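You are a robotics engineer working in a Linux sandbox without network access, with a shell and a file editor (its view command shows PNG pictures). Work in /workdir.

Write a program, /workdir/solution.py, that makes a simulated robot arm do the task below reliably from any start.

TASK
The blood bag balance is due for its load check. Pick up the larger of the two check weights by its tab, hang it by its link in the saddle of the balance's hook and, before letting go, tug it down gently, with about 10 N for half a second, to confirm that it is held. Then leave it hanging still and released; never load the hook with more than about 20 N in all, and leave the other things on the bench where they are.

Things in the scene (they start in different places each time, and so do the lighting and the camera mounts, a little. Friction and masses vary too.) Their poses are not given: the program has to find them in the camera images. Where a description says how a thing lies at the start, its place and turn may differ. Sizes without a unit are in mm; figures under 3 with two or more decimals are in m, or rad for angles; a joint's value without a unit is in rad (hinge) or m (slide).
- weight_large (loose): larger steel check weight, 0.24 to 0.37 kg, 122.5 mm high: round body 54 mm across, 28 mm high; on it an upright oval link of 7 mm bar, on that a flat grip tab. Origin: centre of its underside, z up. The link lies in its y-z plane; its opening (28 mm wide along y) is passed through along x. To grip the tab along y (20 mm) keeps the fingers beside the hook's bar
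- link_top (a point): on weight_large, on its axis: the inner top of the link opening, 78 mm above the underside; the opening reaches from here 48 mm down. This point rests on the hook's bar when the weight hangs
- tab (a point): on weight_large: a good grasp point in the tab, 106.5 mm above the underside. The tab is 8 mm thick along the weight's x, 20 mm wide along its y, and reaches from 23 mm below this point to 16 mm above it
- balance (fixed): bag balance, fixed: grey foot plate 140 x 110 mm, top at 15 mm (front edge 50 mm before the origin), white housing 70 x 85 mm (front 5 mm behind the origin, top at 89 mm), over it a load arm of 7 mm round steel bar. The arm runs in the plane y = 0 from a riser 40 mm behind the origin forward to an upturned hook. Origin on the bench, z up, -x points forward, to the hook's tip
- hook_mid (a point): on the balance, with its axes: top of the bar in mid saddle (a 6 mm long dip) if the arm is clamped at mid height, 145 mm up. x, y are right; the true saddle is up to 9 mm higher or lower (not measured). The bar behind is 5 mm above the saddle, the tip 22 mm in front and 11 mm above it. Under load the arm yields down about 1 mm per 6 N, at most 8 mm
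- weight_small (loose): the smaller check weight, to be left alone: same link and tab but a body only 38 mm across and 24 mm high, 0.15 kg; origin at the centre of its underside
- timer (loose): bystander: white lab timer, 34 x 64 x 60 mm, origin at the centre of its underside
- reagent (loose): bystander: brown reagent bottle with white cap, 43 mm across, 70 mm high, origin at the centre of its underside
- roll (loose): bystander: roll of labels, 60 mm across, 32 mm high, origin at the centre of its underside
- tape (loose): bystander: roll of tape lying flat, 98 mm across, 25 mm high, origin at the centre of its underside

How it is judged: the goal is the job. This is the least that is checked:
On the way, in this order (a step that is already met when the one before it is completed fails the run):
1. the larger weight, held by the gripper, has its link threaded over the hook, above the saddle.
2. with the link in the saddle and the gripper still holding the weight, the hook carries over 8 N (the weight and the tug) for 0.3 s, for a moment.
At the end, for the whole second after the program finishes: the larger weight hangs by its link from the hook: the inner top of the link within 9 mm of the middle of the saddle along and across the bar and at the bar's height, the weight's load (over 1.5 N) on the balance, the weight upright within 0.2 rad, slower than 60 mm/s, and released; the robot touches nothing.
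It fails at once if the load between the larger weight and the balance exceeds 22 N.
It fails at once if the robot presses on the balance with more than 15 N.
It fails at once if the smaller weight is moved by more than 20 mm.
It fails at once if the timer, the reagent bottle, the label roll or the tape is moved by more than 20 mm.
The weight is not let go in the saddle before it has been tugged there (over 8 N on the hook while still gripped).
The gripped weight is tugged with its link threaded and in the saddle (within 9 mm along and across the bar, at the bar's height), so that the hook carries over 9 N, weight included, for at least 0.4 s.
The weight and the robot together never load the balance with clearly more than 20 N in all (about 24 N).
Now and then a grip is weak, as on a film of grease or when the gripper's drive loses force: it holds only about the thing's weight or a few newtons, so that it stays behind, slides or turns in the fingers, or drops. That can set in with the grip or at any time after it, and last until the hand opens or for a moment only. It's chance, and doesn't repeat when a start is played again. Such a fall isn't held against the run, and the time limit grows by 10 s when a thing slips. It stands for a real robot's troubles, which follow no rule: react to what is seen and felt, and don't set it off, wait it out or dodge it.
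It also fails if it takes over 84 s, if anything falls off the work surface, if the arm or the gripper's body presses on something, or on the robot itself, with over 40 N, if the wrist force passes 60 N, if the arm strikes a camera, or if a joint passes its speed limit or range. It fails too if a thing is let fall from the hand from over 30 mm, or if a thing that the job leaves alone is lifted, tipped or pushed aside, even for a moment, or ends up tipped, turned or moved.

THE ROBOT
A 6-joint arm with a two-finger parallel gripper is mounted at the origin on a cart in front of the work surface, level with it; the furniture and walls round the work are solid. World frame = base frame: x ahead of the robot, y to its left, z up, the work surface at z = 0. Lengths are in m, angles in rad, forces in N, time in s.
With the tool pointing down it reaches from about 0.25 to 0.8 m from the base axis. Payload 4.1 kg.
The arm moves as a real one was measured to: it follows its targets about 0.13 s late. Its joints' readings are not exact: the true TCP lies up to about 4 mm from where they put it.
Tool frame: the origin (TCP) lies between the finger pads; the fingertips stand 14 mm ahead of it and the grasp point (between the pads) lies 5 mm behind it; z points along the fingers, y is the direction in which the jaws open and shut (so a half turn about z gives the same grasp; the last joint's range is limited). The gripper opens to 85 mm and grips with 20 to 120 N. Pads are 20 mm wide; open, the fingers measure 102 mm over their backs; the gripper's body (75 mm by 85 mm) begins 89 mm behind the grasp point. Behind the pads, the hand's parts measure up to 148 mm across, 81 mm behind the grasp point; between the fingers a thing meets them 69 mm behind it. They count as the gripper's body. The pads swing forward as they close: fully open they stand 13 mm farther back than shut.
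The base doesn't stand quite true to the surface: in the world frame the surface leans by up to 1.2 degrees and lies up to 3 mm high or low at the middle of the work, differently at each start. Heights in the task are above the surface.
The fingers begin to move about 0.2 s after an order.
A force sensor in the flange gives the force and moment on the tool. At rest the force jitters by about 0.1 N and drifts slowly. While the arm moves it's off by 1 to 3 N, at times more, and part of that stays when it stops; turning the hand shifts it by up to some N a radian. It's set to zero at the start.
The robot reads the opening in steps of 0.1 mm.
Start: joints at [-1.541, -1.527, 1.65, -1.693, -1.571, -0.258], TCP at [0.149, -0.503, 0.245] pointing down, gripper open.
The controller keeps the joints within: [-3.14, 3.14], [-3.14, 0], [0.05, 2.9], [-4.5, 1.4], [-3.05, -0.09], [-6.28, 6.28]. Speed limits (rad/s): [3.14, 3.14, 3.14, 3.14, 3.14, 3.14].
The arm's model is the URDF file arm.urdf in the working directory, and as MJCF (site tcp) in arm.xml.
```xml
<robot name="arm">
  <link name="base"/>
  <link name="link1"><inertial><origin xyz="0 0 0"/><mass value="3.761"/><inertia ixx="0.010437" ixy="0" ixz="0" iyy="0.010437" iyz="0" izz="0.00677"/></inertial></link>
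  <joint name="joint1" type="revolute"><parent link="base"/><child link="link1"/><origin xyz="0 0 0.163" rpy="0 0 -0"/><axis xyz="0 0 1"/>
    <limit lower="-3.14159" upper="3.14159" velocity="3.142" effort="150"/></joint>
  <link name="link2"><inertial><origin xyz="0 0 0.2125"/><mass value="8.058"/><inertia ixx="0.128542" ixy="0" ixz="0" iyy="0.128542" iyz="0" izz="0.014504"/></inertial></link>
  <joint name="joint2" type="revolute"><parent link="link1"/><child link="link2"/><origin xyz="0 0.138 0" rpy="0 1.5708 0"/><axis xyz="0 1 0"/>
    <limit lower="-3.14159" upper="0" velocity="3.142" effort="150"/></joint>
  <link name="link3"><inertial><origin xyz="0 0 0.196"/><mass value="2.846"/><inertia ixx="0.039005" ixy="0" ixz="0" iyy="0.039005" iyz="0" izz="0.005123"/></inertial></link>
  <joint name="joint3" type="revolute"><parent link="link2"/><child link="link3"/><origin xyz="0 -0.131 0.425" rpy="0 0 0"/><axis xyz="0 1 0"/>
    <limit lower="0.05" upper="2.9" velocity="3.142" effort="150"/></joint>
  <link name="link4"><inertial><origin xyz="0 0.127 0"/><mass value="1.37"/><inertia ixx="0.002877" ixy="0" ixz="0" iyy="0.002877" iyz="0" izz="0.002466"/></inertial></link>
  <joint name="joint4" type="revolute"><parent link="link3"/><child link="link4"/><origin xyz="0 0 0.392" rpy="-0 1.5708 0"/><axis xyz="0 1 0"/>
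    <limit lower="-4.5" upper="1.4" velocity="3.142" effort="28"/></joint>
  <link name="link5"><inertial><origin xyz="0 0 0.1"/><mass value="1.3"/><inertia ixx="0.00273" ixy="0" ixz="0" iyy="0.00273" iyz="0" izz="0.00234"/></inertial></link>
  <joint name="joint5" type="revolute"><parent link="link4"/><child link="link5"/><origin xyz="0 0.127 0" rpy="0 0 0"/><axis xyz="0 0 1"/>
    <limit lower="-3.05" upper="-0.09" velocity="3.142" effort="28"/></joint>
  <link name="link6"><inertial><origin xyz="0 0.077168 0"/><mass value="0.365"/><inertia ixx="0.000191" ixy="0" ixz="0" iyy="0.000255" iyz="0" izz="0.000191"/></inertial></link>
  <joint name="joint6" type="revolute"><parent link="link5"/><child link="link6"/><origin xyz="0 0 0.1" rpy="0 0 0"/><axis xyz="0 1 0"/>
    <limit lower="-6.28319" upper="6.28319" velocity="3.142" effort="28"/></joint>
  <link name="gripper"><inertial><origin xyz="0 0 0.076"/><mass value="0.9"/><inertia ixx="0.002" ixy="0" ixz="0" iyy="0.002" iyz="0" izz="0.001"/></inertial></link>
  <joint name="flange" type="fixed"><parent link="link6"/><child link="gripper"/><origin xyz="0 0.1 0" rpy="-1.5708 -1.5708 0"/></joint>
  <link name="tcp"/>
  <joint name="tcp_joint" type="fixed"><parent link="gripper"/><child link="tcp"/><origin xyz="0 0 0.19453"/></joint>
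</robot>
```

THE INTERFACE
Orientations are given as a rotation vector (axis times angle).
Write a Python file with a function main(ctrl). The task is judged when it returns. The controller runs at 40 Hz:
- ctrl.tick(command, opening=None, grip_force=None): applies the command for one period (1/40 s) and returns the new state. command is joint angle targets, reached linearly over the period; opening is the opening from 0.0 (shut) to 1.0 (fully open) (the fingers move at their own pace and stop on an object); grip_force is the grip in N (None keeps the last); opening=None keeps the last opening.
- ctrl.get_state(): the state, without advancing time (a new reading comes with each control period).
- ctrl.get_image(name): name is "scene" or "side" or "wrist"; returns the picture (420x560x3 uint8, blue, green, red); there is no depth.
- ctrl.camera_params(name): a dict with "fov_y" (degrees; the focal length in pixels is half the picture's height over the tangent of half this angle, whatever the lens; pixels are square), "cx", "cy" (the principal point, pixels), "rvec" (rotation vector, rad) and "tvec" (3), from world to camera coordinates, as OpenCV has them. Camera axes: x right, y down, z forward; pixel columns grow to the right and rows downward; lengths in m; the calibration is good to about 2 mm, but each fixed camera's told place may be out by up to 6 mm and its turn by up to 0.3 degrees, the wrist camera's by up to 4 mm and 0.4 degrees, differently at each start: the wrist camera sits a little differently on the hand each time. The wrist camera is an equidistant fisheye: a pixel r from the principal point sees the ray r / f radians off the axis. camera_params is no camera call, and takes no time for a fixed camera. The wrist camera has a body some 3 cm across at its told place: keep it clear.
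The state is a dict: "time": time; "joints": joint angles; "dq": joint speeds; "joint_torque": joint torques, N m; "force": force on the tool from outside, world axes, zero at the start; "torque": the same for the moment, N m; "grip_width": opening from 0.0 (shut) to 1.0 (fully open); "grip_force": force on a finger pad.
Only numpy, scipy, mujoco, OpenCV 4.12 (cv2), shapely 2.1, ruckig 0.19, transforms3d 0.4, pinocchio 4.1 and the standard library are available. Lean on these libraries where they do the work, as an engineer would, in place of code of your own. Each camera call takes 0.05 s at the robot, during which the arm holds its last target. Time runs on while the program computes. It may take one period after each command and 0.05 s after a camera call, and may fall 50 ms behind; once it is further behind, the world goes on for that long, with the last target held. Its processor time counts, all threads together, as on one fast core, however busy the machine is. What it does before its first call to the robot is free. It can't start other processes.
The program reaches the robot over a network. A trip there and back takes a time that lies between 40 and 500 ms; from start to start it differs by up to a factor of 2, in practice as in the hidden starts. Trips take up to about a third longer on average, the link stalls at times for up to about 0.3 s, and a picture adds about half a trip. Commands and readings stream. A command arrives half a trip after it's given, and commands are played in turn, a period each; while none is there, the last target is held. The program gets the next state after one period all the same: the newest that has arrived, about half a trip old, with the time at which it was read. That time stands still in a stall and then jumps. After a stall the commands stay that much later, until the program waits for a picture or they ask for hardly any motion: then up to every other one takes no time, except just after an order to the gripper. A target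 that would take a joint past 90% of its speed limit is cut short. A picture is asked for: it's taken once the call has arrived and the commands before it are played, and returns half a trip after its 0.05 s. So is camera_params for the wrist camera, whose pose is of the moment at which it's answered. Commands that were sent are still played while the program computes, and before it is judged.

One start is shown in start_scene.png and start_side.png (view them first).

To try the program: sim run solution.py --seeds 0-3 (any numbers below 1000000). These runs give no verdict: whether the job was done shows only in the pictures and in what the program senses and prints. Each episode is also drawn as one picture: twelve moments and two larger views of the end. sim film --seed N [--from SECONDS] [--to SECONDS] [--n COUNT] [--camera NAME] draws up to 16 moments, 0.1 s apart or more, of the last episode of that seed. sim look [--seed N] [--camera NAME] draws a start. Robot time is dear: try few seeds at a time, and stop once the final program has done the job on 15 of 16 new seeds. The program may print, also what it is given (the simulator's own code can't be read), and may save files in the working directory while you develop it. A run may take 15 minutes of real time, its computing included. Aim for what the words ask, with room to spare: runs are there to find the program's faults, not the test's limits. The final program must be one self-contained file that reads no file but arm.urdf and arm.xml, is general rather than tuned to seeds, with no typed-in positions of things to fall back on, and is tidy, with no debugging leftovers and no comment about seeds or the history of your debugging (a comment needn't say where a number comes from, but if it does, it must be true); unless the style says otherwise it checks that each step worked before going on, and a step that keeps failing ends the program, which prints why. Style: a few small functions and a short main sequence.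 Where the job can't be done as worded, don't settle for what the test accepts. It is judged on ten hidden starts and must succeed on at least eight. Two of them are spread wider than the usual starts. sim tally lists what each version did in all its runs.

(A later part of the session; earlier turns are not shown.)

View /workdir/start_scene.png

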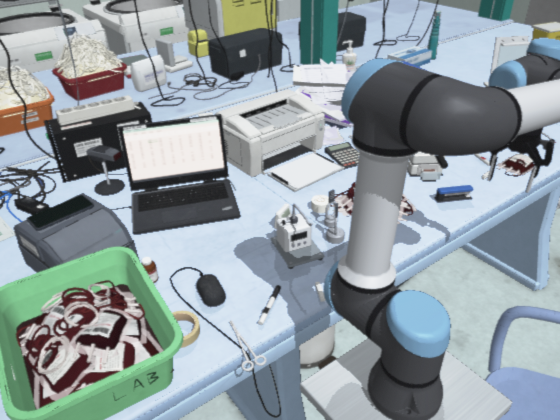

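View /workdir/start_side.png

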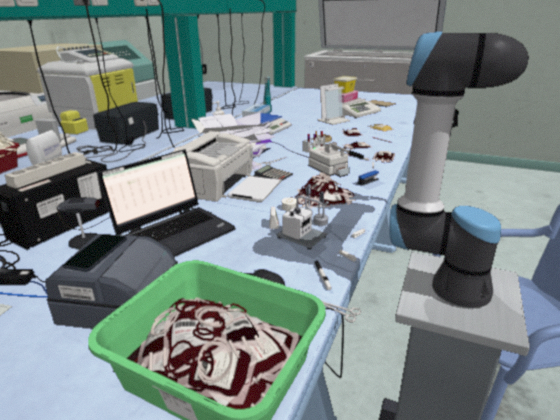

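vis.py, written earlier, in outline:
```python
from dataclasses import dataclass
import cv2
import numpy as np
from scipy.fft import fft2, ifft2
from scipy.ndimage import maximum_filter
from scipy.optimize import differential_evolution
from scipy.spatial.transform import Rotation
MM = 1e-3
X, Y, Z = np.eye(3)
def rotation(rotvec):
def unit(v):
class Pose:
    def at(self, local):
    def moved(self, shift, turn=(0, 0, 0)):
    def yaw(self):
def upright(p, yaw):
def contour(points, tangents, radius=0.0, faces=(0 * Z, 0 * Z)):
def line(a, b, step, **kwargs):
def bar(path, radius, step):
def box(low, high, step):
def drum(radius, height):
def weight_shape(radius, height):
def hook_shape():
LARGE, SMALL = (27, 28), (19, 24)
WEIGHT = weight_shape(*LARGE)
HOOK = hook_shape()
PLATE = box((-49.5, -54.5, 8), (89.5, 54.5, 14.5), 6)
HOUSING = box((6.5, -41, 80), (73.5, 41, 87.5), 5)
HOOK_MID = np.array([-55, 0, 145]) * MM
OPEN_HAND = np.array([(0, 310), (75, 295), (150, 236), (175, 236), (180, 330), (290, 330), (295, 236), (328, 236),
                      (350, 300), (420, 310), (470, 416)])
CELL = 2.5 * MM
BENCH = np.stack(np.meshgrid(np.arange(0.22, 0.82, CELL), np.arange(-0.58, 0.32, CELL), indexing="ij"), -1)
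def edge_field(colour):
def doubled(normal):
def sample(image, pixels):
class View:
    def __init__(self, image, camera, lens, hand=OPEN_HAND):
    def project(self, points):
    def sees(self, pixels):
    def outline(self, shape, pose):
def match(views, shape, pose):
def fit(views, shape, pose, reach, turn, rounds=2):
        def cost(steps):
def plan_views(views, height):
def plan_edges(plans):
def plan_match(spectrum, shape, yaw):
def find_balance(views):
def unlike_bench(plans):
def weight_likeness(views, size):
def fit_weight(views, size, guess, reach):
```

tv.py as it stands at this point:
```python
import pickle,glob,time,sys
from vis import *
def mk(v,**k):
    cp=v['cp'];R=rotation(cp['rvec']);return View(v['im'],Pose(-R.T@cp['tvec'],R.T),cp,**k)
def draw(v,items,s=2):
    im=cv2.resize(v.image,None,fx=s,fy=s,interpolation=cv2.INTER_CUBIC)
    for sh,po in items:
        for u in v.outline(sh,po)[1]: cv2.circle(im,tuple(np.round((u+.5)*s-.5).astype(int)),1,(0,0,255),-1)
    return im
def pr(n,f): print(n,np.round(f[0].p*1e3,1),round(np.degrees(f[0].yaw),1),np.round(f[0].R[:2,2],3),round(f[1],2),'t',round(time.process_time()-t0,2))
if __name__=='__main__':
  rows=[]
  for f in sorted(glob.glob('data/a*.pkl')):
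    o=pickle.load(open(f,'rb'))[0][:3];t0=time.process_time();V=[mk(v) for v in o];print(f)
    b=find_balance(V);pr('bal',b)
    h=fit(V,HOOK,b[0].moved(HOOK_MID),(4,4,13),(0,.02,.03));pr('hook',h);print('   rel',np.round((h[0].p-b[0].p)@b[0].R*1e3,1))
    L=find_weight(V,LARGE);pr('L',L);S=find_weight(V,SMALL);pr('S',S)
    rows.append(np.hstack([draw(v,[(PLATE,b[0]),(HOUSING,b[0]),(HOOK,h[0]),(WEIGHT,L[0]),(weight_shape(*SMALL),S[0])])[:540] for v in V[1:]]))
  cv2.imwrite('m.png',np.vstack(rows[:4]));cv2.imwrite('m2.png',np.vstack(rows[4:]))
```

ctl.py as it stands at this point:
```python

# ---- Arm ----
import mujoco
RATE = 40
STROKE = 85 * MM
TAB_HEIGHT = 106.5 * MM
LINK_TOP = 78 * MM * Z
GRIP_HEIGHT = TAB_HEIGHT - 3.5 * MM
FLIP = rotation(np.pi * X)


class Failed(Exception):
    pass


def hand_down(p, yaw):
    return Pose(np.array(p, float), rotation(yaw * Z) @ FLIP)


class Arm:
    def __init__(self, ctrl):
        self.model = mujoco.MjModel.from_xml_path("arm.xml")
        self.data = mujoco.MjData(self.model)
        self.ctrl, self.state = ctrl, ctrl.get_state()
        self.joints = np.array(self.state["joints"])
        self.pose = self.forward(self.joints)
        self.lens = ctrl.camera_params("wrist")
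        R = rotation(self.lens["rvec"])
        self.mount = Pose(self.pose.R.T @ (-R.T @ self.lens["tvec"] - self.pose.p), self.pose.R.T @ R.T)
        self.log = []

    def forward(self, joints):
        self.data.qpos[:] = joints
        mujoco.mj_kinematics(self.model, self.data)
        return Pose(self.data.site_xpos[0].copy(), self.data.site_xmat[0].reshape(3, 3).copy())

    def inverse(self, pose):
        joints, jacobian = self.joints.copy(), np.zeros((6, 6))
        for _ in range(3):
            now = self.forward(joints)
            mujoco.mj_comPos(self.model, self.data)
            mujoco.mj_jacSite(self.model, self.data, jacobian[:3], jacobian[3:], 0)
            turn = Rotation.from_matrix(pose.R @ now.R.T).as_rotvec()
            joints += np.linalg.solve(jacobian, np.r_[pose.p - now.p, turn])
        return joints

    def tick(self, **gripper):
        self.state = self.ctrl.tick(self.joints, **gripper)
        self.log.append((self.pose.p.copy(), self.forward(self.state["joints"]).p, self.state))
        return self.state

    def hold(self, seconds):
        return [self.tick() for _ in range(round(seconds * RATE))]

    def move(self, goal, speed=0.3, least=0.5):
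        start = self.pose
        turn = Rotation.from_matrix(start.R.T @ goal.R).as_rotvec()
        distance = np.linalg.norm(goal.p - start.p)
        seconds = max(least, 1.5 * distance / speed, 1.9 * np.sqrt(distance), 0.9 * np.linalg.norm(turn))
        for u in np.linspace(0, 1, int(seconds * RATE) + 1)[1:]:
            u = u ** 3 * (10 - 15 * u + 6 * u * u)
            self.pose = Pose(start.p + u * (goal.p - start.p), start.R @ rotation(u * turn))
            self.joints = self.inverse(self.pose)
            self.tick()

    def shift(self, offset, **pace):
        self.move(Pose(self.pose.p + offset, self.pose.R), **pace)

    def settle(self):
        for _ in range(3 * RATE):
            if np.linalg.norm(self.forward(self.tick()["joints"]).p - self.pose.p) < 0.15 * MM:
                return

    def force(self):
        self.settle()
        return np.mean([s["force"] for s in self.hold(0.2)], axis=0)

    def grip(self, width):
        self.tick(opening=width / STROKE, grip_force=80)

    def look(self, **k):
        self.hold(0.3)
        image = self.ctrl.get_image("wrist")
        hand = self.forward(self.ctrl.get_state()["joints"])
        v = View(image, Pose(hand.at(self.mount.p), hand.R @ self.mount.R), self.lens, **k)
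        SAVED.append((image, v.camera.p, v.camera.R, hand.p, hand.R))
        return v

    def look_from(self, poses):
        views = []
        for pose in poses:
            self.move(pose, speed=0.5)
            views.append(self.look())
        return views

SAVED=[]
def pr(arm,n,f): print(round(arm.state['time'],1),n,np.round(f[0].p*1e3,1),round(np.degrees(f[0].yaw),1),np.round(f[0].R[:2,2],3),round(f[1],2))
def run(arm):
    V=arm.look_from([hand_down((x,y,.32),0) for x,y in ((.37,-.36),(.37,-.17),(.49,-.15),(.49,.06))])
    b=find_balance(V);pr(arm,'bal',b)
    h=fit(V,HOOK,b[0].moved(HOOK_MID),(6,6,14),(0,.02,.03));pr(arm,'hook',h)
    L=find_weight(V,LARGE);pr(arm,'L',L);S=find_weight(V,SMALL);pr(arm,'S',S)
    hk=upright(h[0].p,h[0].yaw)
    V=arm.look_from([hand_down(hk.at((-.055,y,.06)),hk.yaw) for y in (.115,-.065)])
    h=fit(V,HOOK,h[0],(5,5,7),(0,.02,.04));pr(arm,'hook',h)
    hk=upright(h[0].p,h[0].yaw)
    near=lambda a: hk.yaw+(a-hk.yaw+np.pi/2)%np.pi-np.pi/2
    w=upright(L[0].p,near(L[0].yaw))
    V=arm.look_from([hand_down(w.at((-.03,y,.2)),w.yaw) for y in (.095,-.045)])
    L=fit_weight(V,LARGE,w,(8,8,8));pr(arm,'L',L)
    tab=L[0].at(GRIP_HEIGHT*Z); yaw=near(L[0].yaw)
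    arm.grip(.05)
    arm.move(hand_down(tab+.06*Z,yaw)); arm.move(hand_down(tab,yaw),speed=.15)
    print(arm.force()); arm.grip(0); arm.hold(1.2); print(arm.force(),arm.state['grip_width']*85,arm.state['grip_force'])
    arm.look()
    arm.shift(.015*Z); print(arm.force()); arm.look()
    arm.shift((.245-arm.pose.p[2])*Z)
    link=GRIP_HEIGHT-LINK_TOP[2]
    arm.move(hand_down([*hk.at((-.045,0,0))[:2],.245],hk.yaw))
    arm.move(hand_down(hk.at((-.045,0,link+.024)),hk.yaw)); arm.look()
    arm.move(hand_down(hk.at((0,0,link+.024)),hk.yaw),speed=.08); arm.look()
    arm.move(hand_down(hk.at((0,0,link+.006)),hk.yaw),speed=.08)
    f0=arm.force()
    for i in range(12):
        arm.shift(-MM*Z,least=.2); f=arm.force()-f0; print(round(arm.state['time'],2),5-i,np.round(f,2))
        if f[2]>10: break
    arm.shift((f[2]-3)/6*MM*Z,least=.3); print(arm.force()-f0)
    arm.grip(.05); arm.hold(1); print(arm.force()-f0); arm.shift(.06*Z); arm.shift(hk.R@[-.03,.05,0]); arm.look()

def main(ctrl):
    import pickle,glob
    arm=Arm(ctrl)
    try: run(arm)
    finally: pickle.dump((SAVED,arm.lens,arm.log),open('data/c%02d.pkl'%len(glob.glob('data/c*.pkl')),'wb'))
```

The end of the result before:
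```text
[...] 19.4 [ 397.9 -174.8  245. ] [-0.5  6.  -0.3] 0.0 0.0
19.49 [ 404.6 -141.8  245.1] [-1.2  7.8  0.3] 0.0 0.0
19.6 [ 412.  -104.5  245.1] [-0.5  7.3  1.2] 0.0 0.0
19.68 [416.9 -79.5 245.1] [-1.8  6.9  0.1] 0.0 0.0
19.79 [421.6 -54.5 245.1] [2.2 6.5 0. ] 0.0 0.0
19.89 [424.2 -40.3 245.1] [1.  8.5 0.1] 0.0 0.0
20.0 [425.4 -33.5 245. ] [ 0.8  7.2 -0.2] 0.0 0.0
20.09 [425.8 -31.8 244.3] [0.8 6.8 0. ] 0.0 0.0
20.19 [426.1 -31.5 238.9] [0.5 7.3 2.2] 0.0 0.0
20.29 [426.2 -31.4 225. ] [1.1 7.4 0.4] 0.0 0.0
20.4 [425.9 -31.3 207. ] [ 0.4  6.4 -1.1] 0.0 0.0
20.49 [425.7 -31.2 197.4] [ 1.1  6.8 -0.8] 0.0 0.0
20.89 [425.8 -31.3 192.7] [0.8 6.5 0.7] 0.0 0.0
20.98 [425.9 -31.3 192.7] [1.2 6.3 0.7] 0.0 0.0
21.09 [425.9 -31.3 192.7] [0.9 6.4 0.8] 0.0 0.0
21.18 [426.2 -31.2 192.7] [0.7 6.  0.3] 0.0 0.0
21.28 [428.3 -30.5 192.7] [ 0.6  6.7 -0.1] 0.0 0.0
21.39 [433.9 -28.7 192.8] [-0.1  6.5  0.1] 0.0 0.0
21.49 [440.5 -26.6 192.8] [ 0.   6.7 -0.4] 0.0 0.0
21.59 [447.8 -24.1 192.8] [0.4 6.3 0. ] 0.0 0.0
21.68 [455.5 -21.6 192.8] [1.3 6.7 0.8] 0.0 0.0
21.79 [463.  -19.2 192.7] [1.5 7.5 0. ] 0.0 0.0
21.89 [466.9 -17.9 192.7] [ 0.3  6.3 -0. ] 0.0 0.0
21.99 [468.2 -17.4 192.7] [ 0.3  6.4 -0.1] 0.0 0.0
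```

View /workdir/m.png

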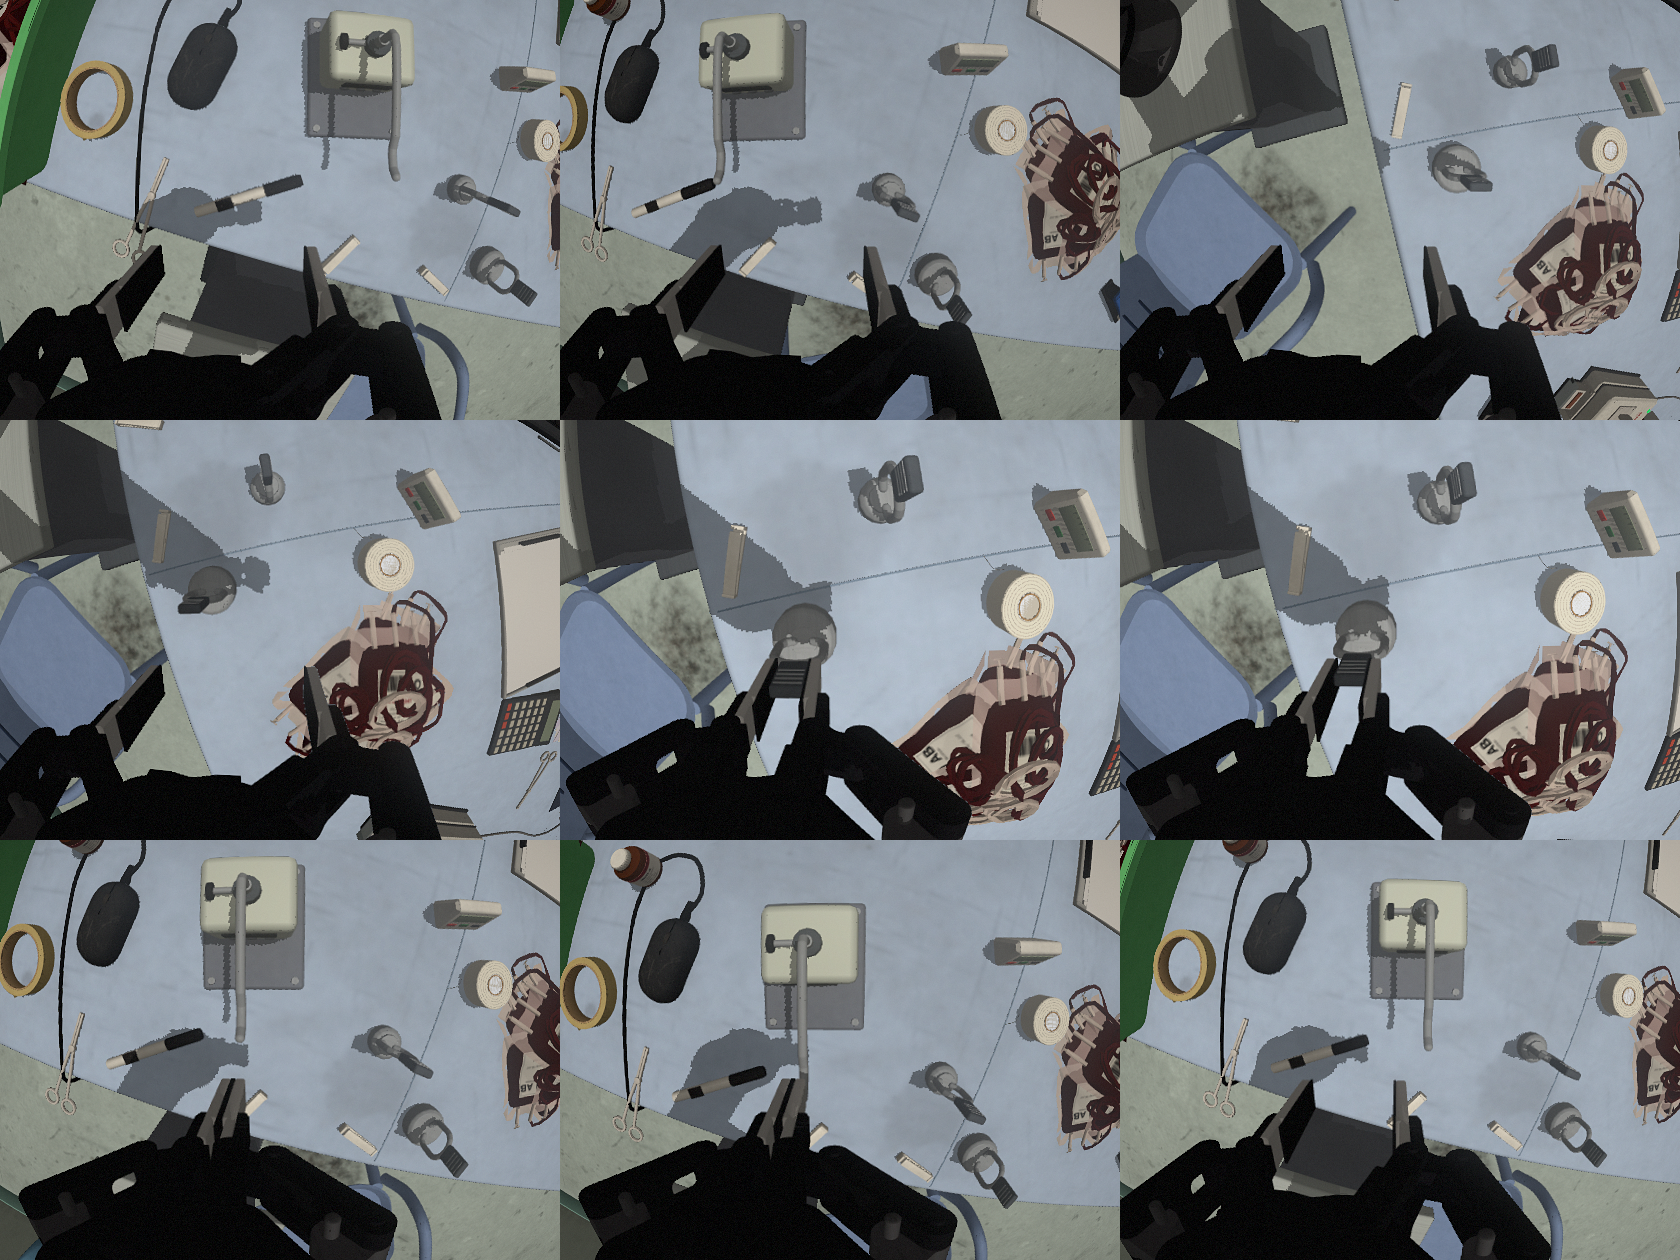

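```bash
cd /workdir; python - <<'E'
s=open('ctl.py').read()
s=s.replace("0.9 * np.linalg.norm(turn))","1.0 * np.abs(self.inverse(goal) - self.joints).max())").replace("for _ in range(3):","for _ in range(4):")
s=s.replace("arm.look()\n    arm.shift(.015","arm.look()\n    arm.shift(.012").replace("(0,0,link+.024)","(0,0,link+.019)").replace("link+.024","link+.019")
open('ctl.py','w').write(s)
E
cat vis.py ctl.py > p4.py; sim run p4.py --seeds 10-11;  python -c "
import pickle,cv2,numpy as np
r=[]
for f in ('01','02'):
  o,fx,l=pickle.load(open(f'data/c{f}.pkl','rb'))
  r.append(np.hstack([cv2.resize(v[0][110:310,150:330],None,fx=2,fy=2,interpolation=cv2.INTER_CUBIC) for v in o[8:]]))
cv2.imwrite('m.png',np.vstack(r))"
```

View /workdir/m.png

```text
seed 10: ran (78.64 s, 0.51 s of it while the program computed)
  peaks (forces smoothed over 0.04 s; joint_speed as a share of its limit): {'wrist_N': 14.01, 'joint_speed': 0.44}
  printed:
    5.5 bal [586.1  11.   -1.2] -10.9 [ 0.005 -0.023] 0.33
    5.5 hook [532.3  19.6 151. ] -11.4 [-0.    -0.022] 0.39
    5.5 L [ 347.6 -387.3    1.3] 99.8 [ 0.013 -0.017] 0.39
    5.5 S [ 487.8 -181.4    2.3] 7.1 [-0.018 -0.023] 0.24
    8.8 hook [537.   18.5 150. ] -10.7 [ 0.003 -0.022] 0.39
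    11.8 L [ 347.7 -387.8   -0.4] -79.8 [-0.002 -0.017] 0.3
    [ 0.15100362 -0.09549443  0.54256633]
    [0.26205433 0.56367247 3.45242793] 16.25351288056206 79.98652249574661
    [-0.12944381 -0.02829069 -2.95694198]
    36.1 5 [-0.42 -0.2   0.07]
    39.52 4 [-0.37 -0.16  0.17]
    42.93 3 [-0.22 -0.15  0.13]
    46.31 2 [-0.07 -0.39 -0.06]
    49.73 1 [ 0.13 -0.2  -0.07]
    53.12 0 [ 0.11 -0.2  -0.27]
    56.53 -1 [-0.13 -0.02 -0.3 ]
    57.23 -2 [-0.29 -0.22  1.83]
    60.63 -3 [-0.44 -0.69  4.45]
    64.02 -4 [-0.64 -0.77  6.78]
    67.43 -5 [-1.21 -0.71  9.74]
    70.83 -6 [-3.28 -1.16 16.04]
    [ 0.63058981 -1.09533881  3.08157013]
    [ 0.02758973 -0.20899086  2.19526068]
seed 11: ran (71.98 s, 0.48 s of it while the program computed)
  peaks (forces smoothed over 0.04 s; joint_speed as a share of its limit): {'wrist_N': 33.04, 'joint_speed': 0.44}
  printed:
    5.5 bal [499.8 -41.3  -5.8] -15.8 [-0.006  0.02 ] 0.34
    5.5 hook [443.7 -24.2 132.6] -16.2 [-0.019  0.023] 0.42
    5.5 L [ 5.343e+02 -2.357e+02  2.000e-01] 155.6 [-0.011  0.013] 0.32
    5.5 S [ 461.5 -312.5   -3.7] 161.8 [-0.019 -0.017] 0.28
    8.6 hook [446.9 -22.9 134.4] -15.5 [-0.009  0.021] 0.41
    11.2 L [ 532.  -235.2   -3.2] -14.2 [-0.007  0.003] 0.31
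    [1.96566504 0.93954799 0.46778844]
    [1.8252019  1.04413516 1.21906706] 18.79754098360656 23.232495188713074
    [ 1.75832158  0.61047846 -3.24569376]
    31.93 5 [-0.26 -0.13  0.04]
    35.32 4 [-0.2  -0.15 -0.23]
    38.72 3 [-0.24  0.14 -0.52]
    42.12 2 [-0.28  0.27 -0.38]
    45.52 1 [-0.04  0.01 -0.42]
    48.92 0 [ 0.05 -0.08 -0.62]
    52.32 -1 [ 0.06  0.42 -0.67]
    52.97 -2 [-0.37  0.46  1.56]
    54.02 -3 [-1.08  1.09  4.8 ]
    57.42 -4 [-0.5   1.63  7.04]
    60.83 -5 [-1.07  2.25  9.38]
    64.22 -6 [-0.77  2.76 11.27]
    [0.40698104 1.73599166 4.93337809]
    [-0.14773474  0.53260006  2.47751143]
seed 10 drawn, picture: /workdir/pics/film_12_10.png
seed 11 drawn, picture: /workdir/pics/film_12_11.png
2 run
```

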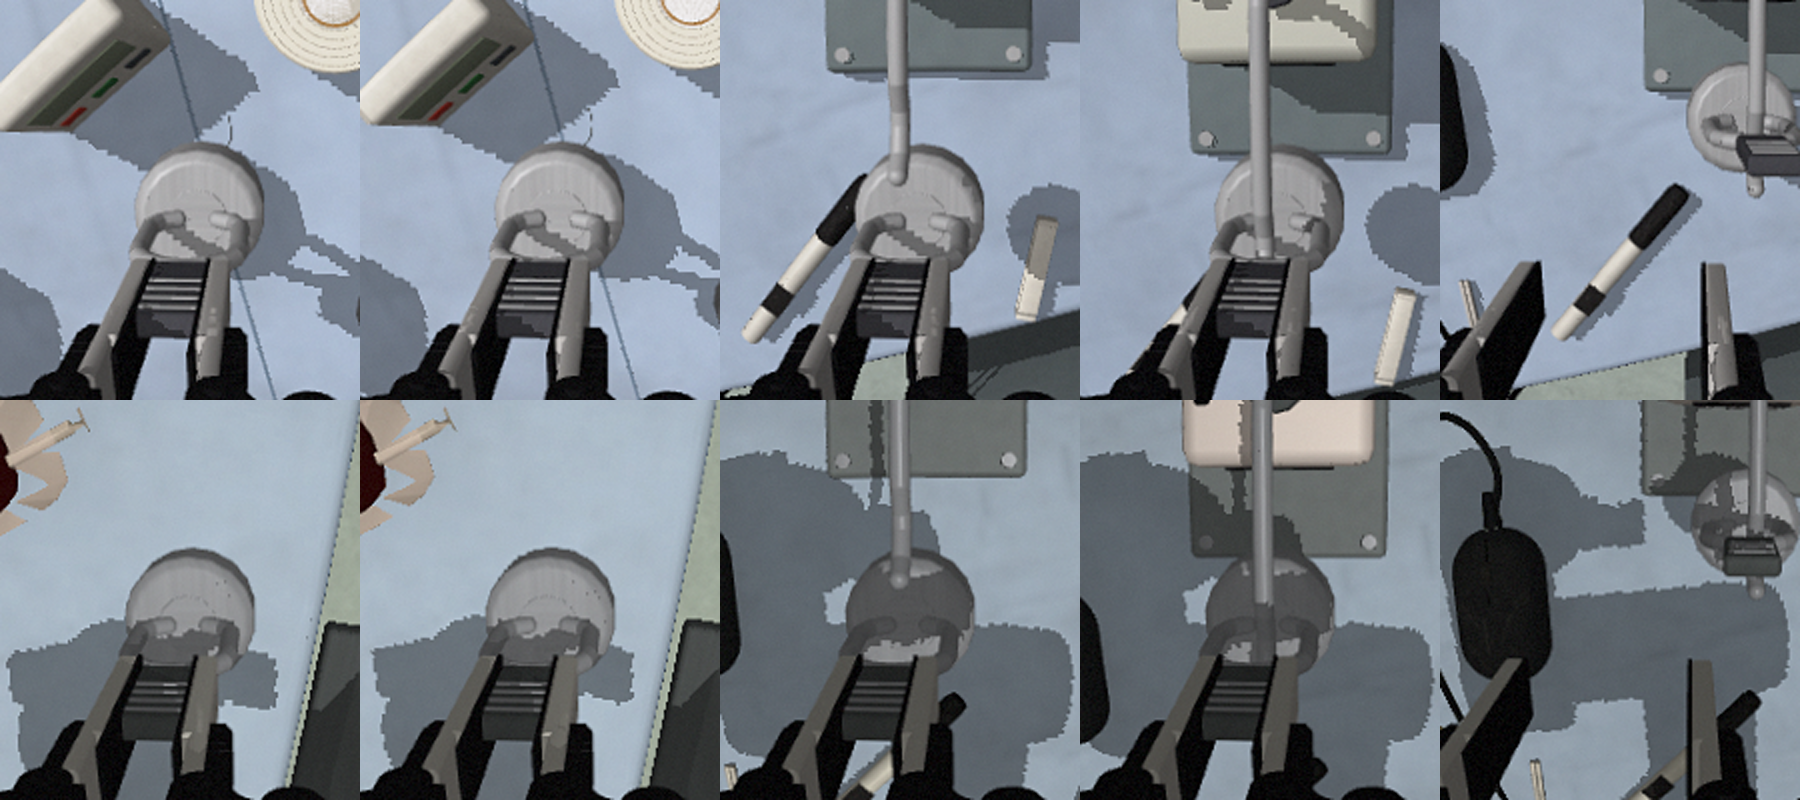

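```bash
cd /workdir; python -c "
import pickle,cv2,numpy as np
np.set_printoptions(suppress=True,linewidth=200)
for f in ('01','02'):
  o,fx,l=pickle.load(open(f'data/c{f}.pkl','rb'))
  print(f)
  i0=next(i for i,x in enumerate(l) if x[2]['grip_force']>1)
  for p,m,s in l[i0-3:i0+30:2]+l[i0+30:i0+300:30]: print(round(s['time'],2),np.round(p[2]*1e3,2),np.round((m-p)*1e3,2),np.round(s['force'],1),round(s['grip_width']*85,1),round(s['grip_force'],1))
  print()
  for (p,m,s),(p2,_,_) in zip(l[-1000:],l[-999:]):
    if abs(p2[2]-p[2])>1e-9 and last<1e-9 if 'last' in dir() else False: print(round(s['time'],2),np.round(p[2]*1e3,2),np.round((m-p)*1e3,2),np.round(s['force'],1),round(s['grip_width']*85,1),round(s['grip_force'],1))
    last=abs(p2[2]-p[2])
  print()
  for p,m,s in l[-430:-280:5]: print(round(s['time'],2),np.round(p[2]*1e3,2),np.round((m-p)*1e3,2),np.round(s['force'],1),round(s['grip_width']*85,1),round(s['grip_force'],1))
"
```

```text
01
13.81 99.83 [0. 0. 0.] [ 1.8  0.8 -0. ] 26.7 0.0
13.85 99.83 [0.04 0.05 0.02] [2.6 2.5 0.9] 20.5 0.7
13.9 99.83 [ 0.14 -0.16  0.26] [1.7 0.6 1.5] 16.1 80.5
13.96 99.83 [ 0.1  -0.15  0.25] [1.9 1.1 2.7] 16.1 80.6
14.01 99.83 [ 0.1  -0.15  0.25] [1.8 0.8 3. ] 16.1 80.6
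14.06 99.83 [ 0.1  -0.15  0.25] [1.4 1.  2.9] 16.1 80.6
14.11 99.83 [ 0.1  -0.14  0.24] [1.3 0.9 2.6] 16.1 80.6
14.17 99.83 [ 0.1  -0.14  0.25] [1.4 0.9 2.7] 16.1 80.7
14.22 99.83 [ 0.1  -0.15  0.25] [1.6 0.8 2.8] 16.1 80.7
14.25 99.83 [ 0.1  -0.14  0.25] [1.6 0.9 2.8] 16.1 80.7
14.32 99.83 [ 0.1  -0.14  0.25] [1.6 1.1 2.7] 16.1 80.7
14.37 99.83 [ 0.1  -0.14  0.24] [1.8 0.7 2.9] 16.1 80.7
14.41 99.83 [ 0.11 -0.14  0.25] [1.3 0.8 2.9] 16.1 80.7
14.46 99.83 [ 0.11 -0.14  0.26] [2.2 0.5 3. ] 16.1 80.7
14.52 99.83 [ 0.1  -0.14  0.24] [1.6 1.  2.6] 16.1 80.7
14.54 99.83 [ 0.1  -0.14  0.25] [1.7 0.8 2.6] 16.1 80.7
14.59 99.83 [ 0.1  -0.14  0.25] [1.5 1.  2.9] 16.1 80.7
14.64 99.83 [ 0.1  -0.14  0.24] [1.8 0.8 3.1] 16.1 80.7
15.38 99.83 [0.03 0.01 0.06] [1.6 1.2 1.2] 18.7 25.5
16.43 109.88 [-0.05  0.06 -9.54] [ 1.4  0.9 -2.8] 16.0 83.0
17.16 111.83 [-0.15  0.11 -0.29] [ 1.8  0.4 -3.1] 16.0 83.0
17.93 111.83 [-0.15  0.11 -0.28] [ 1.9  0.5 -3.4] 16.0 83.0
18.54 111.83 [-0.15  0.12 -0.28] [ 1.8  0.5 -2.7] 16.0 83.0
19.43 111.83 [-0.15  0.11 -0.28] [ 1.8  0.8 -3.4] 16.0 83.0
20.48 115.26 [-0.15  0.11 -3.7 ] [ 1.7  0.8 -3.3] 16.0 83.0
21.23 245.0 [  3.12  -5.   -10.64] [ 1.8 -0.3 -0.4] 16.0 83.0

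45.52 160.44 [-0.16  0.06 -0.21] [ 1.5  0.1 -2.2] 16.0 83.0
48.92 159.44 [-0.16  0.06 -0.22] [ 2.1  0.2 -2.2] 16.0 83.0
52.32 158.44 [-0.15  0.06 -0.22] [ 1.5  0.7 -2.5] 16.0 83.0
52.97 157.44 [-0.07  0.06 -0.08] [ 0.8  0.6 -0.3] 16.0 83.3
54.02 156.44 [0.05 0.05 0.12] [0.8 1.2 3. ] 16.0 83.6
57.42 155.44 [0.22 0.08 0.3 ] [1.4 2.  5.4] 16.0 83.8
60.83 154.44 [0.26 0.07 0.42] [0.6 2.4 7.9] 16.0 84.1
64.22 153.44 [0.39 0.1  0.56] [0.7 3.1 9.5] 16.0 84.3
68.97 154.81 [ 0.01 -0.    0.01] [1.8 0.7 0.9] 50.0 0.0

59.53 154.44 [0.28 0.06 0.46] [0.6 2.5 8.2] 16.0 84.2
59.67 154.44 [0.27 0.07 0.45] [0.4 2.3 7.7] 16.0 84.2
59.8 154.44 [0.27 0.07 0.45] [0.6 2.6 8. ] 16.0 84.2
59.92 154.44 [0.27 0.06 0.45] [0.5 2.7 7.8] 16.0 84.1
60.03 154.44 [0.27 0.07 0.44] [0.4 2.5 7.6] 16.0 84.1
60.17 154.44 [0.27 0.07 0.44] [0.8 2.6 7.6] 16.0 84.1
60.29 154.44 [0.27 0.07 0.44] [0.5 2.5 7.8] 16.0 84.1
60.38 154.44 [0.27 0.07 0.44] [0.5 2.4 7.7] 16.0 84.1
60.54 154.44 [0.27 0.06 0.44] [0.7 2.5 7.6] 16.0 84.1
60.65 154.44 [0.26 0.07 0.43] [0.8 2.7 7.7] 16.0 84.1
60.8 154.44 [0.27 0.07 0.43] [0.7 2.3 7.4] 16.0 84.1
60.92 153.94 [0.26 0.07 0.93] [0.3 2.4 7.6] 16.0 84.1
61.05 153.44 [0.26 0.07 1.41] [0.9 2.4 7.7] 16.0 84.1
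61.17 153.44 [0.28 0.06 1.1 ] [-0.   2.6  9.3] 16.0 84.3
61.27 153.44 [0.33 0.06 0.75] [ 0.3  2.8 10.4] 16.0 84.4
61.42 153.44 [0.41 0.09 0.65] [-0.   3.3 10.8] 16.0 84.4
61.54 153.44 [0.42 0.09 0.64] [ 0.6  3.4 11. ] 16.0 84.4
61.67 153.44 [0.42 0.09 0.64] [ 0.1  3.1 10.8] 16.0 84.4
61.8 153.44 [0.42 0.09 0.63] [ 0.6  3.3 10.8] 16.0 84.4
61.92 153.44 [0.42 0.09 0.62] [ 0.4  3.  10.8] 16.0 84.4
62.04 153.44 [0.42 0.09 0.63] [ 0.6  3.3 10.4] 16.0 84.4
62.17 153.44 [0.42 0.09 0.63] [ 0.7  3.  10.9] 16.0 84.4
62.29 153.44 [0.42 0.09 0.62] [ 0.6  3.3 10.5] 16.0 84.4
62.39 153.44 [0.41 0.09 0.62] [ 0.4  3.3 10.5] 16.0 84.4
62.53 153.44 [0.41 0.09 0.61] [ 0.9  3.  10.5] 16.0 84.4
62.67 153.44 [0.4  0.09 0.6 ] [ 0.4  3.1 10.2] 16.0 84.4
62.76 153.44 [0.41 0.09 0.61] [ 0.5  3.1 10. ] 16.0 84.4
62.92 153.44 [0.41 0.1  0.6 ] [ 0.3  3.  10.1] 16.0 84.4
63.03 153.44 [0.41 0.09 0.6 ] [ 0.5  3.  10. ] 16.0 84.4
63.17 153.44 [0.41 0.09 0.59] [0.6 3.1 9.8] 16.0 84.4
02
14.71 102.57 [ 0. -0.  0.] [ 0.2 -0.3  0.3] 25.4 0.0
14.74 102.57 [-0.03 -0.01  0.  ] [-1.  -0.   1.2] 20.5 0.6
14.82 102.57 [ 0.12 -0.14  0.26] [0.6 1.3 3.5] 16.3 80.0
14.87 102.57 [ 0.13 -0.14  0.27] [0.5 0.3 3.5] 16.3 80.0
14.92 102.57 [ 0.13 -0.14  0.27] [0.3 0.6 3.3] 16.3 80.0
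14.97 102.57 [ 0.13 -0.14  0.27] [0.6 0.8 3.7] 16.3 80.0
15.01 102.57 [ 0.13 -0.14  0.26] [0.6 0.9 3.7] 16.3 80.0
15.07 102.57 [ 0.13 -0.14  0.27] [0.7 0.5 3.7] 16.3 80.0
15.12 102.57 [ 0.13 -0.14  0.27] [0.4 0.4 3.6] 16.3 80.0
15.16 102.57 [ 0.13 -0.14  0.27] [0.5 0.9 3.4] 16.3 80.0
15.21 102.57 [ 0.12 -0.14  0.26] [0.3 0.6 3.5] 16.3 80.0
15.22 102.57 [ 0.14 -0.13  0.26] [0.7 0.8 3.4] 16.3 80.0
15.28 102.57 [ 0.13 -0.14  0.26] [0.1 0.6 3.5] 16.3 80.0
15.38 102.57 [ 0.13 -0.14  0.27] [0.1 0.6 3.5] 16.3 80.0
15.43 102.57 [ 0.13 -0.14  0.26] [0.3 0.7 3.4] 16.3 80.0
15.47 102.57 [ 0.13 -0.14  0.26] [0.8 0.6 3.3] 16.3 80.0
15.53 102.57 [ 0.14 -0.14  0.26] [0.6 0.5 3.7] 16.3 80.0
15.54 102.57 [ 0.13 -0.14  0.26] [0.3 0.3 3.5] 16.3 80.0
16.28 102.57 [ 0.13 -0.14  0.26] [0.8 0.6 3.6] 16.3 80.0
17.04 102.57 [ 0.13 -0.14  0.26] [0.4 0.4 3.3] 16.3 80.0
17.77 102.57 [ 0.13 -0.15  0.27] [0.6 0.9 3.4] 16.3 80.0
18.55 102.57 [ 0.13 -0.15  0.27] [0.3 0.6 3.4] 16.3 80.0
19.63 114.25 [ -0.09   0.18 -10.94] [-0.2  0.3 -3.1] 16.3 79.5
20.4 114.57 [-0.07  0.15 -0.22] [-0.2  0.1 -2.9] 16.3 79.5
21.15 114.57 [-0.08  0.15 -0.21] [-0.1  0.1 -3.2] 16.3 79.5
21.9 114.57 [-0.08  0.15 -0.22] [ 0.1 -0.2 -2.8] 16.3 79.5

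53.12 175.02 [-0.14  0.03 -0.23] [ 0.4 -1.9 -2.5] 16.3 79.4
56.53 174.02 [-0.15  0.04 -0.23] [ 0.5 -1.8 -2.3] 16.3 79.4
57.23 173.02 [-0.06 -0.01 -0.04] [ 0.2 -2.3 -0.1] 16.3 79.7
60.63 172.02 [ 0.05 -0.08  0.16] [-0.3 -2.8  2.3] 16.3 79.9
64.02 171.02 [ 0.13 -0.13  0.35] [-0.3 -3.   4.8] 16.3 80.2
67.43 170.02 [ 0.23 -0.19  0.55] [-0.5 -2.8  7.8] 16.3 80.4
70.83 169.02 [ 0.38 -0.29  1.02] [-3.  -3.3 14. ] 16.3 81.1
75.57 171.2 [ 0.01 -0.    0.  ] [ 0.4 -2.4  0.1] 50.0 0.0

66.16 170.02 [ 0.24 -0.2   0.57] [-1.  -2.9  8. ] 16.3 80.5
66.28 170.02 [ 0.23 -0.19  0.57] [-1.1 -3.1  8.1] 16.3 80.5
66.41 170.02 [ 0.23 -0.19  0.56] [-1.1 -3.   7.9] 16.3 80.5
66.48 170.02 [ 0.23 -0.19  0.56] [-0.7 -2.9  8. ] 16.3 80.5
66.66 170.02 [ 0.23 -0.19  0.56] [-1.  -3.   7.6] 16.3 80.4
66.78 170.02 [ 0.23 -0.19  0.56] [-0.8 -3.   7.8] 16.3 80.4
66.9 170.02 [ 0.23 -0.19  0.56] [-1.1 -3.1  7.7] 16.3 80.4
67.03 170.02 [ 0.23 -0.19  0.55] [-0.8 -2.7  7.9] 16.3 80.4
67.16 170.02 [ 0.23 -0.19  0.55] [-0.9 -3.   7.6] 16.3 80.4
67.28 170.02 [ 0.23 -0.19  0.54] [-1.  -2.9  7.6] 16.3 80.4
67.41 170.02 [ 0.23 -0.19  0.54] [-0.9 -2.7  7.7] 16.3 80.4
67.53 169.52 [ 0.22 -0.19  1.04] [-0.7 -3.2  7.4] 16.3 80.4
67.65 169.02 [ 0.22 -0.19  1.54] [-0.9 -3.1  7.3] 16.3 80.4
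67.76 169.02 [ 0.24 -0.19  1.41] [-1.3 -3.2  9.5] 16.3 80.6
67.9 169.02 [ 0.34 -0.26  1.08] [-2.7 -3.2 13.6] 16.3 81.1
68.02 169.02 [ 0.38 -0.29  1.04] [-2.6 -3.3 14. ] 16.3 81.1
68.11 169.02 [ 0.38 -0.29  1.03] [-3.2 -3.4 13.9] 16.3 81.2
68.26 169.02 [ 0.39 -0.29  1.04] [-2.9 -3.  14.1] 16.3 81.1
68.4 169.02 [ 0.39 -0.29  1.04] [-3.1 -3.2 14.1] 16.3 81.1
68.52 169.02 [ 0.39 -0.29  1.04] [-2.9 -3.2 14.2] 16.3 81.1
68.66 169.02 [ 0.39 -0.29  1.04] [-3.2 -3.1 14. ] 16.3 81.1
68.78 169.02 [ 0.38 -0.29  1.03] [-2.8 -3.1 14.2] 16.3 81.1
68.91 169.02 [ 0.39 -0.29  1.04] [-2.8 -3.2 14. ] 16.3 81.1
69.03 169.02 [ 0.39 -0.29  1.03] [-2.7 -3.4 14.1] 16.3 81.1
69.16 169.02 [ 0.38 -0.29  1.02] [-2.9 -3.1 13.9] 16.3 81.1
69.28 169.02 [ 0.38 -0.29  1.02] [-3.3 -3.  14. ] 16.3 81.1
69.4 169.02 [ 0.38 -0.29  1.02] [-3.2 -3.4 14. ] 16.3 81.1
69.53 169.02 [ 0.38 -0.29  1.02] [-3.5 -3.3 13.8] 16.3 81.1
69.65 169.02 [ 0.39 -0.3   1.03] [-2.9 -3.6 14.1] 16.3 81.1
69.78 169.02 [ 0.38 -0.29  1.03] [-2.8 -3.4 13.8] 16.3 81.1
```

```bash
cd /workdir; python -c "
import pickle,cv2,numpy as np
np.set_printoptions(suppress=True,linewidth=200)
o,fx,l=pickle.load(open(f'data/c01.pkl','rb'))
i=np.argmax([np.linalg.norm(x[2]['force']) for x in l])
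for p,m,s in l[i-5:i+12]+l[i-45:i:3]: print(round(s['time'],2),np.round(p[2]*1e3,2),np.round((m-p)*1e3,2),np.round(s['force'],1),round(s['grip_width']*85,1),round(s['grip_force'],1))
"
cat > th.py <<'E'
import pickle,sys
from vis import *
np.set_printoptions(suppress=True,linewidth=200)
from tv import draw
GH=np.array([(0,310),(190,236),(212,236),(216,290),(250,290),(254,236),(275,236),(470,416)])
HELD=WEIGHT.copy();HELD[:,2]-=.103
rows=[]
for f in ('00','01','02'):
  o,lens,l=pickle.load(open(f'data/c{f}.pkl','rb'));r=[]
  for im,cp,cR,hp,hR in o[8:12]:
    v=View(im,Pose(cp,cR),lens,GH);g=Pose(hp,hR@rotation(np.pi*X))
    for reach,c,t in (((3,6,2),0,.03),((3,6,14),-8,.15)):
      p,s=fit([v],HELD,g.moved(c*MM*Z),reach,(.02,t,.05))
      print(f,np.round((p.p-g.p)@g.R*1e3,1),np.round(Rotation.from_matrix(g.R.T@p.R).as_rotvec(),3),round(s,2),end=' | ')
    print();r.append(draw(v,[(HELD,p)],3)[400:900,500:900])
  rows.append(np.hstack(r))
cv2.imwrite('m.png',np.vstack(rows))
E
python th.py
```

View /workdir/m.png

```text
22.68 189.29 [ 0.17 -0.27 54.16] [-0.   0.   4.7] 16.0 83.5
22.71 185.33 [ 0.25 -0.26 56.89] [-2.   0.3 10.5] 16.0 84.2
22.73 182.29 [ 0.39 -0.28 58.11] [-4.5  1.4 18.9] 16.0 85.2
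22.76 180.21 [ 0.57 -0.33 57.78] [-7.8  2.3 30.9] 16.0 86.6
22.76 179.01 [ 0.57 -0.33 58.98] [-7.8  2.3 30.9] 16.0 86.6
22.77 178.51 [ 0.71 -0.38 57.5 ] [-17.2   4.2  60.7] 16.0 90.3
22.8 178.44 [ 0.69 -0.35 53.95] [-6.1  2.  -0.7] 16.0 83.0
22.85 178.44 [ 0.03 -0.16 43.  ] [ 1.1 -0.4 -1.6] 16.0 83.0
22.88 178.44 [ 0.04 -0.15 35.52] [ 1.9  1.1 -3.1] 16.0 83.0
22.91 178.44 [ 0.19 -0.1  30.02] [ 2.3 -0.1 -2.3] 16.0 83.0
22.92 178.44 [ 0.21 -0.1  28.21] [ 1.8  0.2 -2.3] 16.0 83.0
22.94 178.44 [ 0.12 -0.05 22.89] [ 1.8  1.4 -1.9] 16.0 83.0
22.97 178.44 [ 0.02 -0.01 17.98] [ 2.7  1.4 -2.9] 16.0 83.0
23.0 178.44 [-0.12  0.04 12.33] [ 0.8  1.1 -3.1] 16.0 83.0
23.02 178.44 [-0.24  0.08  8.88] [ 0.4  1.2 -4.1] 16.0 83.0
23.05 178.44 [-0.31  0.11  6.17] [ 0.6  0.6 -4.1] 16.0 83.0
23.07 178.44 [-0.36  0.13  4.16] [ 1.8  0.3 -4.2] 16.0 83.0
21.68 245.0 [ 44.46 -77.98  -0.36] [ 1.7 -0.9 -3. ] 16.0 83.0
21.73 245.0 [ 52.24 -91.5   -0.29] [ 2.  -1.6 -2.1] 16.0 83.0
21.83 245.0 [ 50.59 -88.24  -0.1 ] [ 0.7 -2.2 -2.6] 16.0 83.0
21.89 245.0 [ 52.65 -91.63   0.01] [ 2.2  1.1 -3.1] 16.0 83.0
21.98 245.0 [ 46.17 -79.98   0.14] [ 0.4  1.1 -2.7] 16.0 83.0
22.06 245.0 [ 40.31 -69.61   0.19] [ 2.   1.2 -3.2] 16.0 83.0
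22.13 245.0 [ 32.69 -56.27   0.19] [ 0.3  0.1 -2.2] 16.0 83.0
22.19 245.0 [ 26.5  -45.52   0.16] [ 1.7  0.5 -2.6] 16.0 82.9
22.28 245.0 [ 15.68 -26.82   0.09] [ 1.2  0.2 -2.9] 16.0 83.1
22.29 244.92 [ 14.84 -25.4    0.17] [ 1.2  0.6 -3.8] 16.0 83.1
22.42 241.14 [ 4.83 -8.28  3.91] [ 1.8  0.9 -3.1] 16.0 83.0
22.49 229.35 [ 2.01 -3.48 15.71] [ 1.4 -0.3 -2.4] 16.0 83.1
22.56 211.72 [ 0.8  -1.52 33.21] [ 1.7  0.1 -2.2] 16.0 83.1
22.65 194.09 [ 0.22 -0.39 50.38] [ 1.4 -0.3  0.2] 16.0 83.1
22.73 182.29 [ 0.39 -0.28 58.11] [-4.5  1.4 18.9] 16.0 85.2
00 [-0.4  1.7 -1.8] [ 0.001  0.011 -0.043] 0.31 | 00 [ 0.   2.5 -0.9] [-0.01   0.014  0.028] 0.33 | 
00 [-0.3  2.7 -1.6] [-0.018 -0.014  0.03 ] 0.22 | 00 [ -1.6   2.  -17.3] [-0.002 -0.    -0.039] 0.33 | 
00 [ 3.2  3.  -0.2] [0.021 0.031 0.039] 0.05 | 00 [ -3.6   4.  -15.6] [ 0.022 -0.079  0.014] 0.05 | 
00 [-2.1  2.2  2.4] [ 0.024 -0.036 -0.059] 0.07 | 00 [-3.3  2.4 -0.5] [ 0.024 -0.049 -0.059] 0.07 | 
01 [ 0.9 -2.   1.2] [-0.014 -0.003  0.024] 0.32 | 01 [ 1.5 -2.2  2.6] [-0.015 -0.002  0.014] 0.32 | 
01 [ 1.5 -2.1  2.2] [-0.014  0.001  0.018] 0.32 | 01 [ 1.7 -2.3  2.8] [-0.011  0.001  0.02 ] 0.32 | 
01 [ 0.9 -2.   1.8] [-0.014  0.009  0.022] 0.32 | 01 [ 1.1 -2.2  2.2] [-0.012  0.011  0.02 ] 0.32 | 
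01 [ 0.5 -1.6  0.6] [-0.022  0.008 -0.019] 0.3 | 01 [ 1.5 -2.2  3.1] [-0.014  0.014 -0.001] 0.3 | 
02 [0.3 2.9 1.8] [-0.024  0.02  -0.059] 0.28 | 02 [  0.8   2.7 -12. ] [-0.024  0.066 -0.033] 0.24 | 
02 [0.9 2.8 2.3] [-0.024  0.024 -0.061] 0.27 | 02 [1.2 2.4 3.9] [-0.022  0.027 -0.033] 0.29 | 
02 [0.2 2.7 2.1] [-0.024  0.02  -0.02 ] 0.27 | 02 [1.1 2.5 3.8] [-0.024  0.023 -0.036] 0.28 | 
02 [0.4 2.6 2.3] [-0.023  0.022 -0.008] 0.25 | 02 [0.6 2.6 2.7] [-0.024  0.022 -0.043] 0.25 |
```

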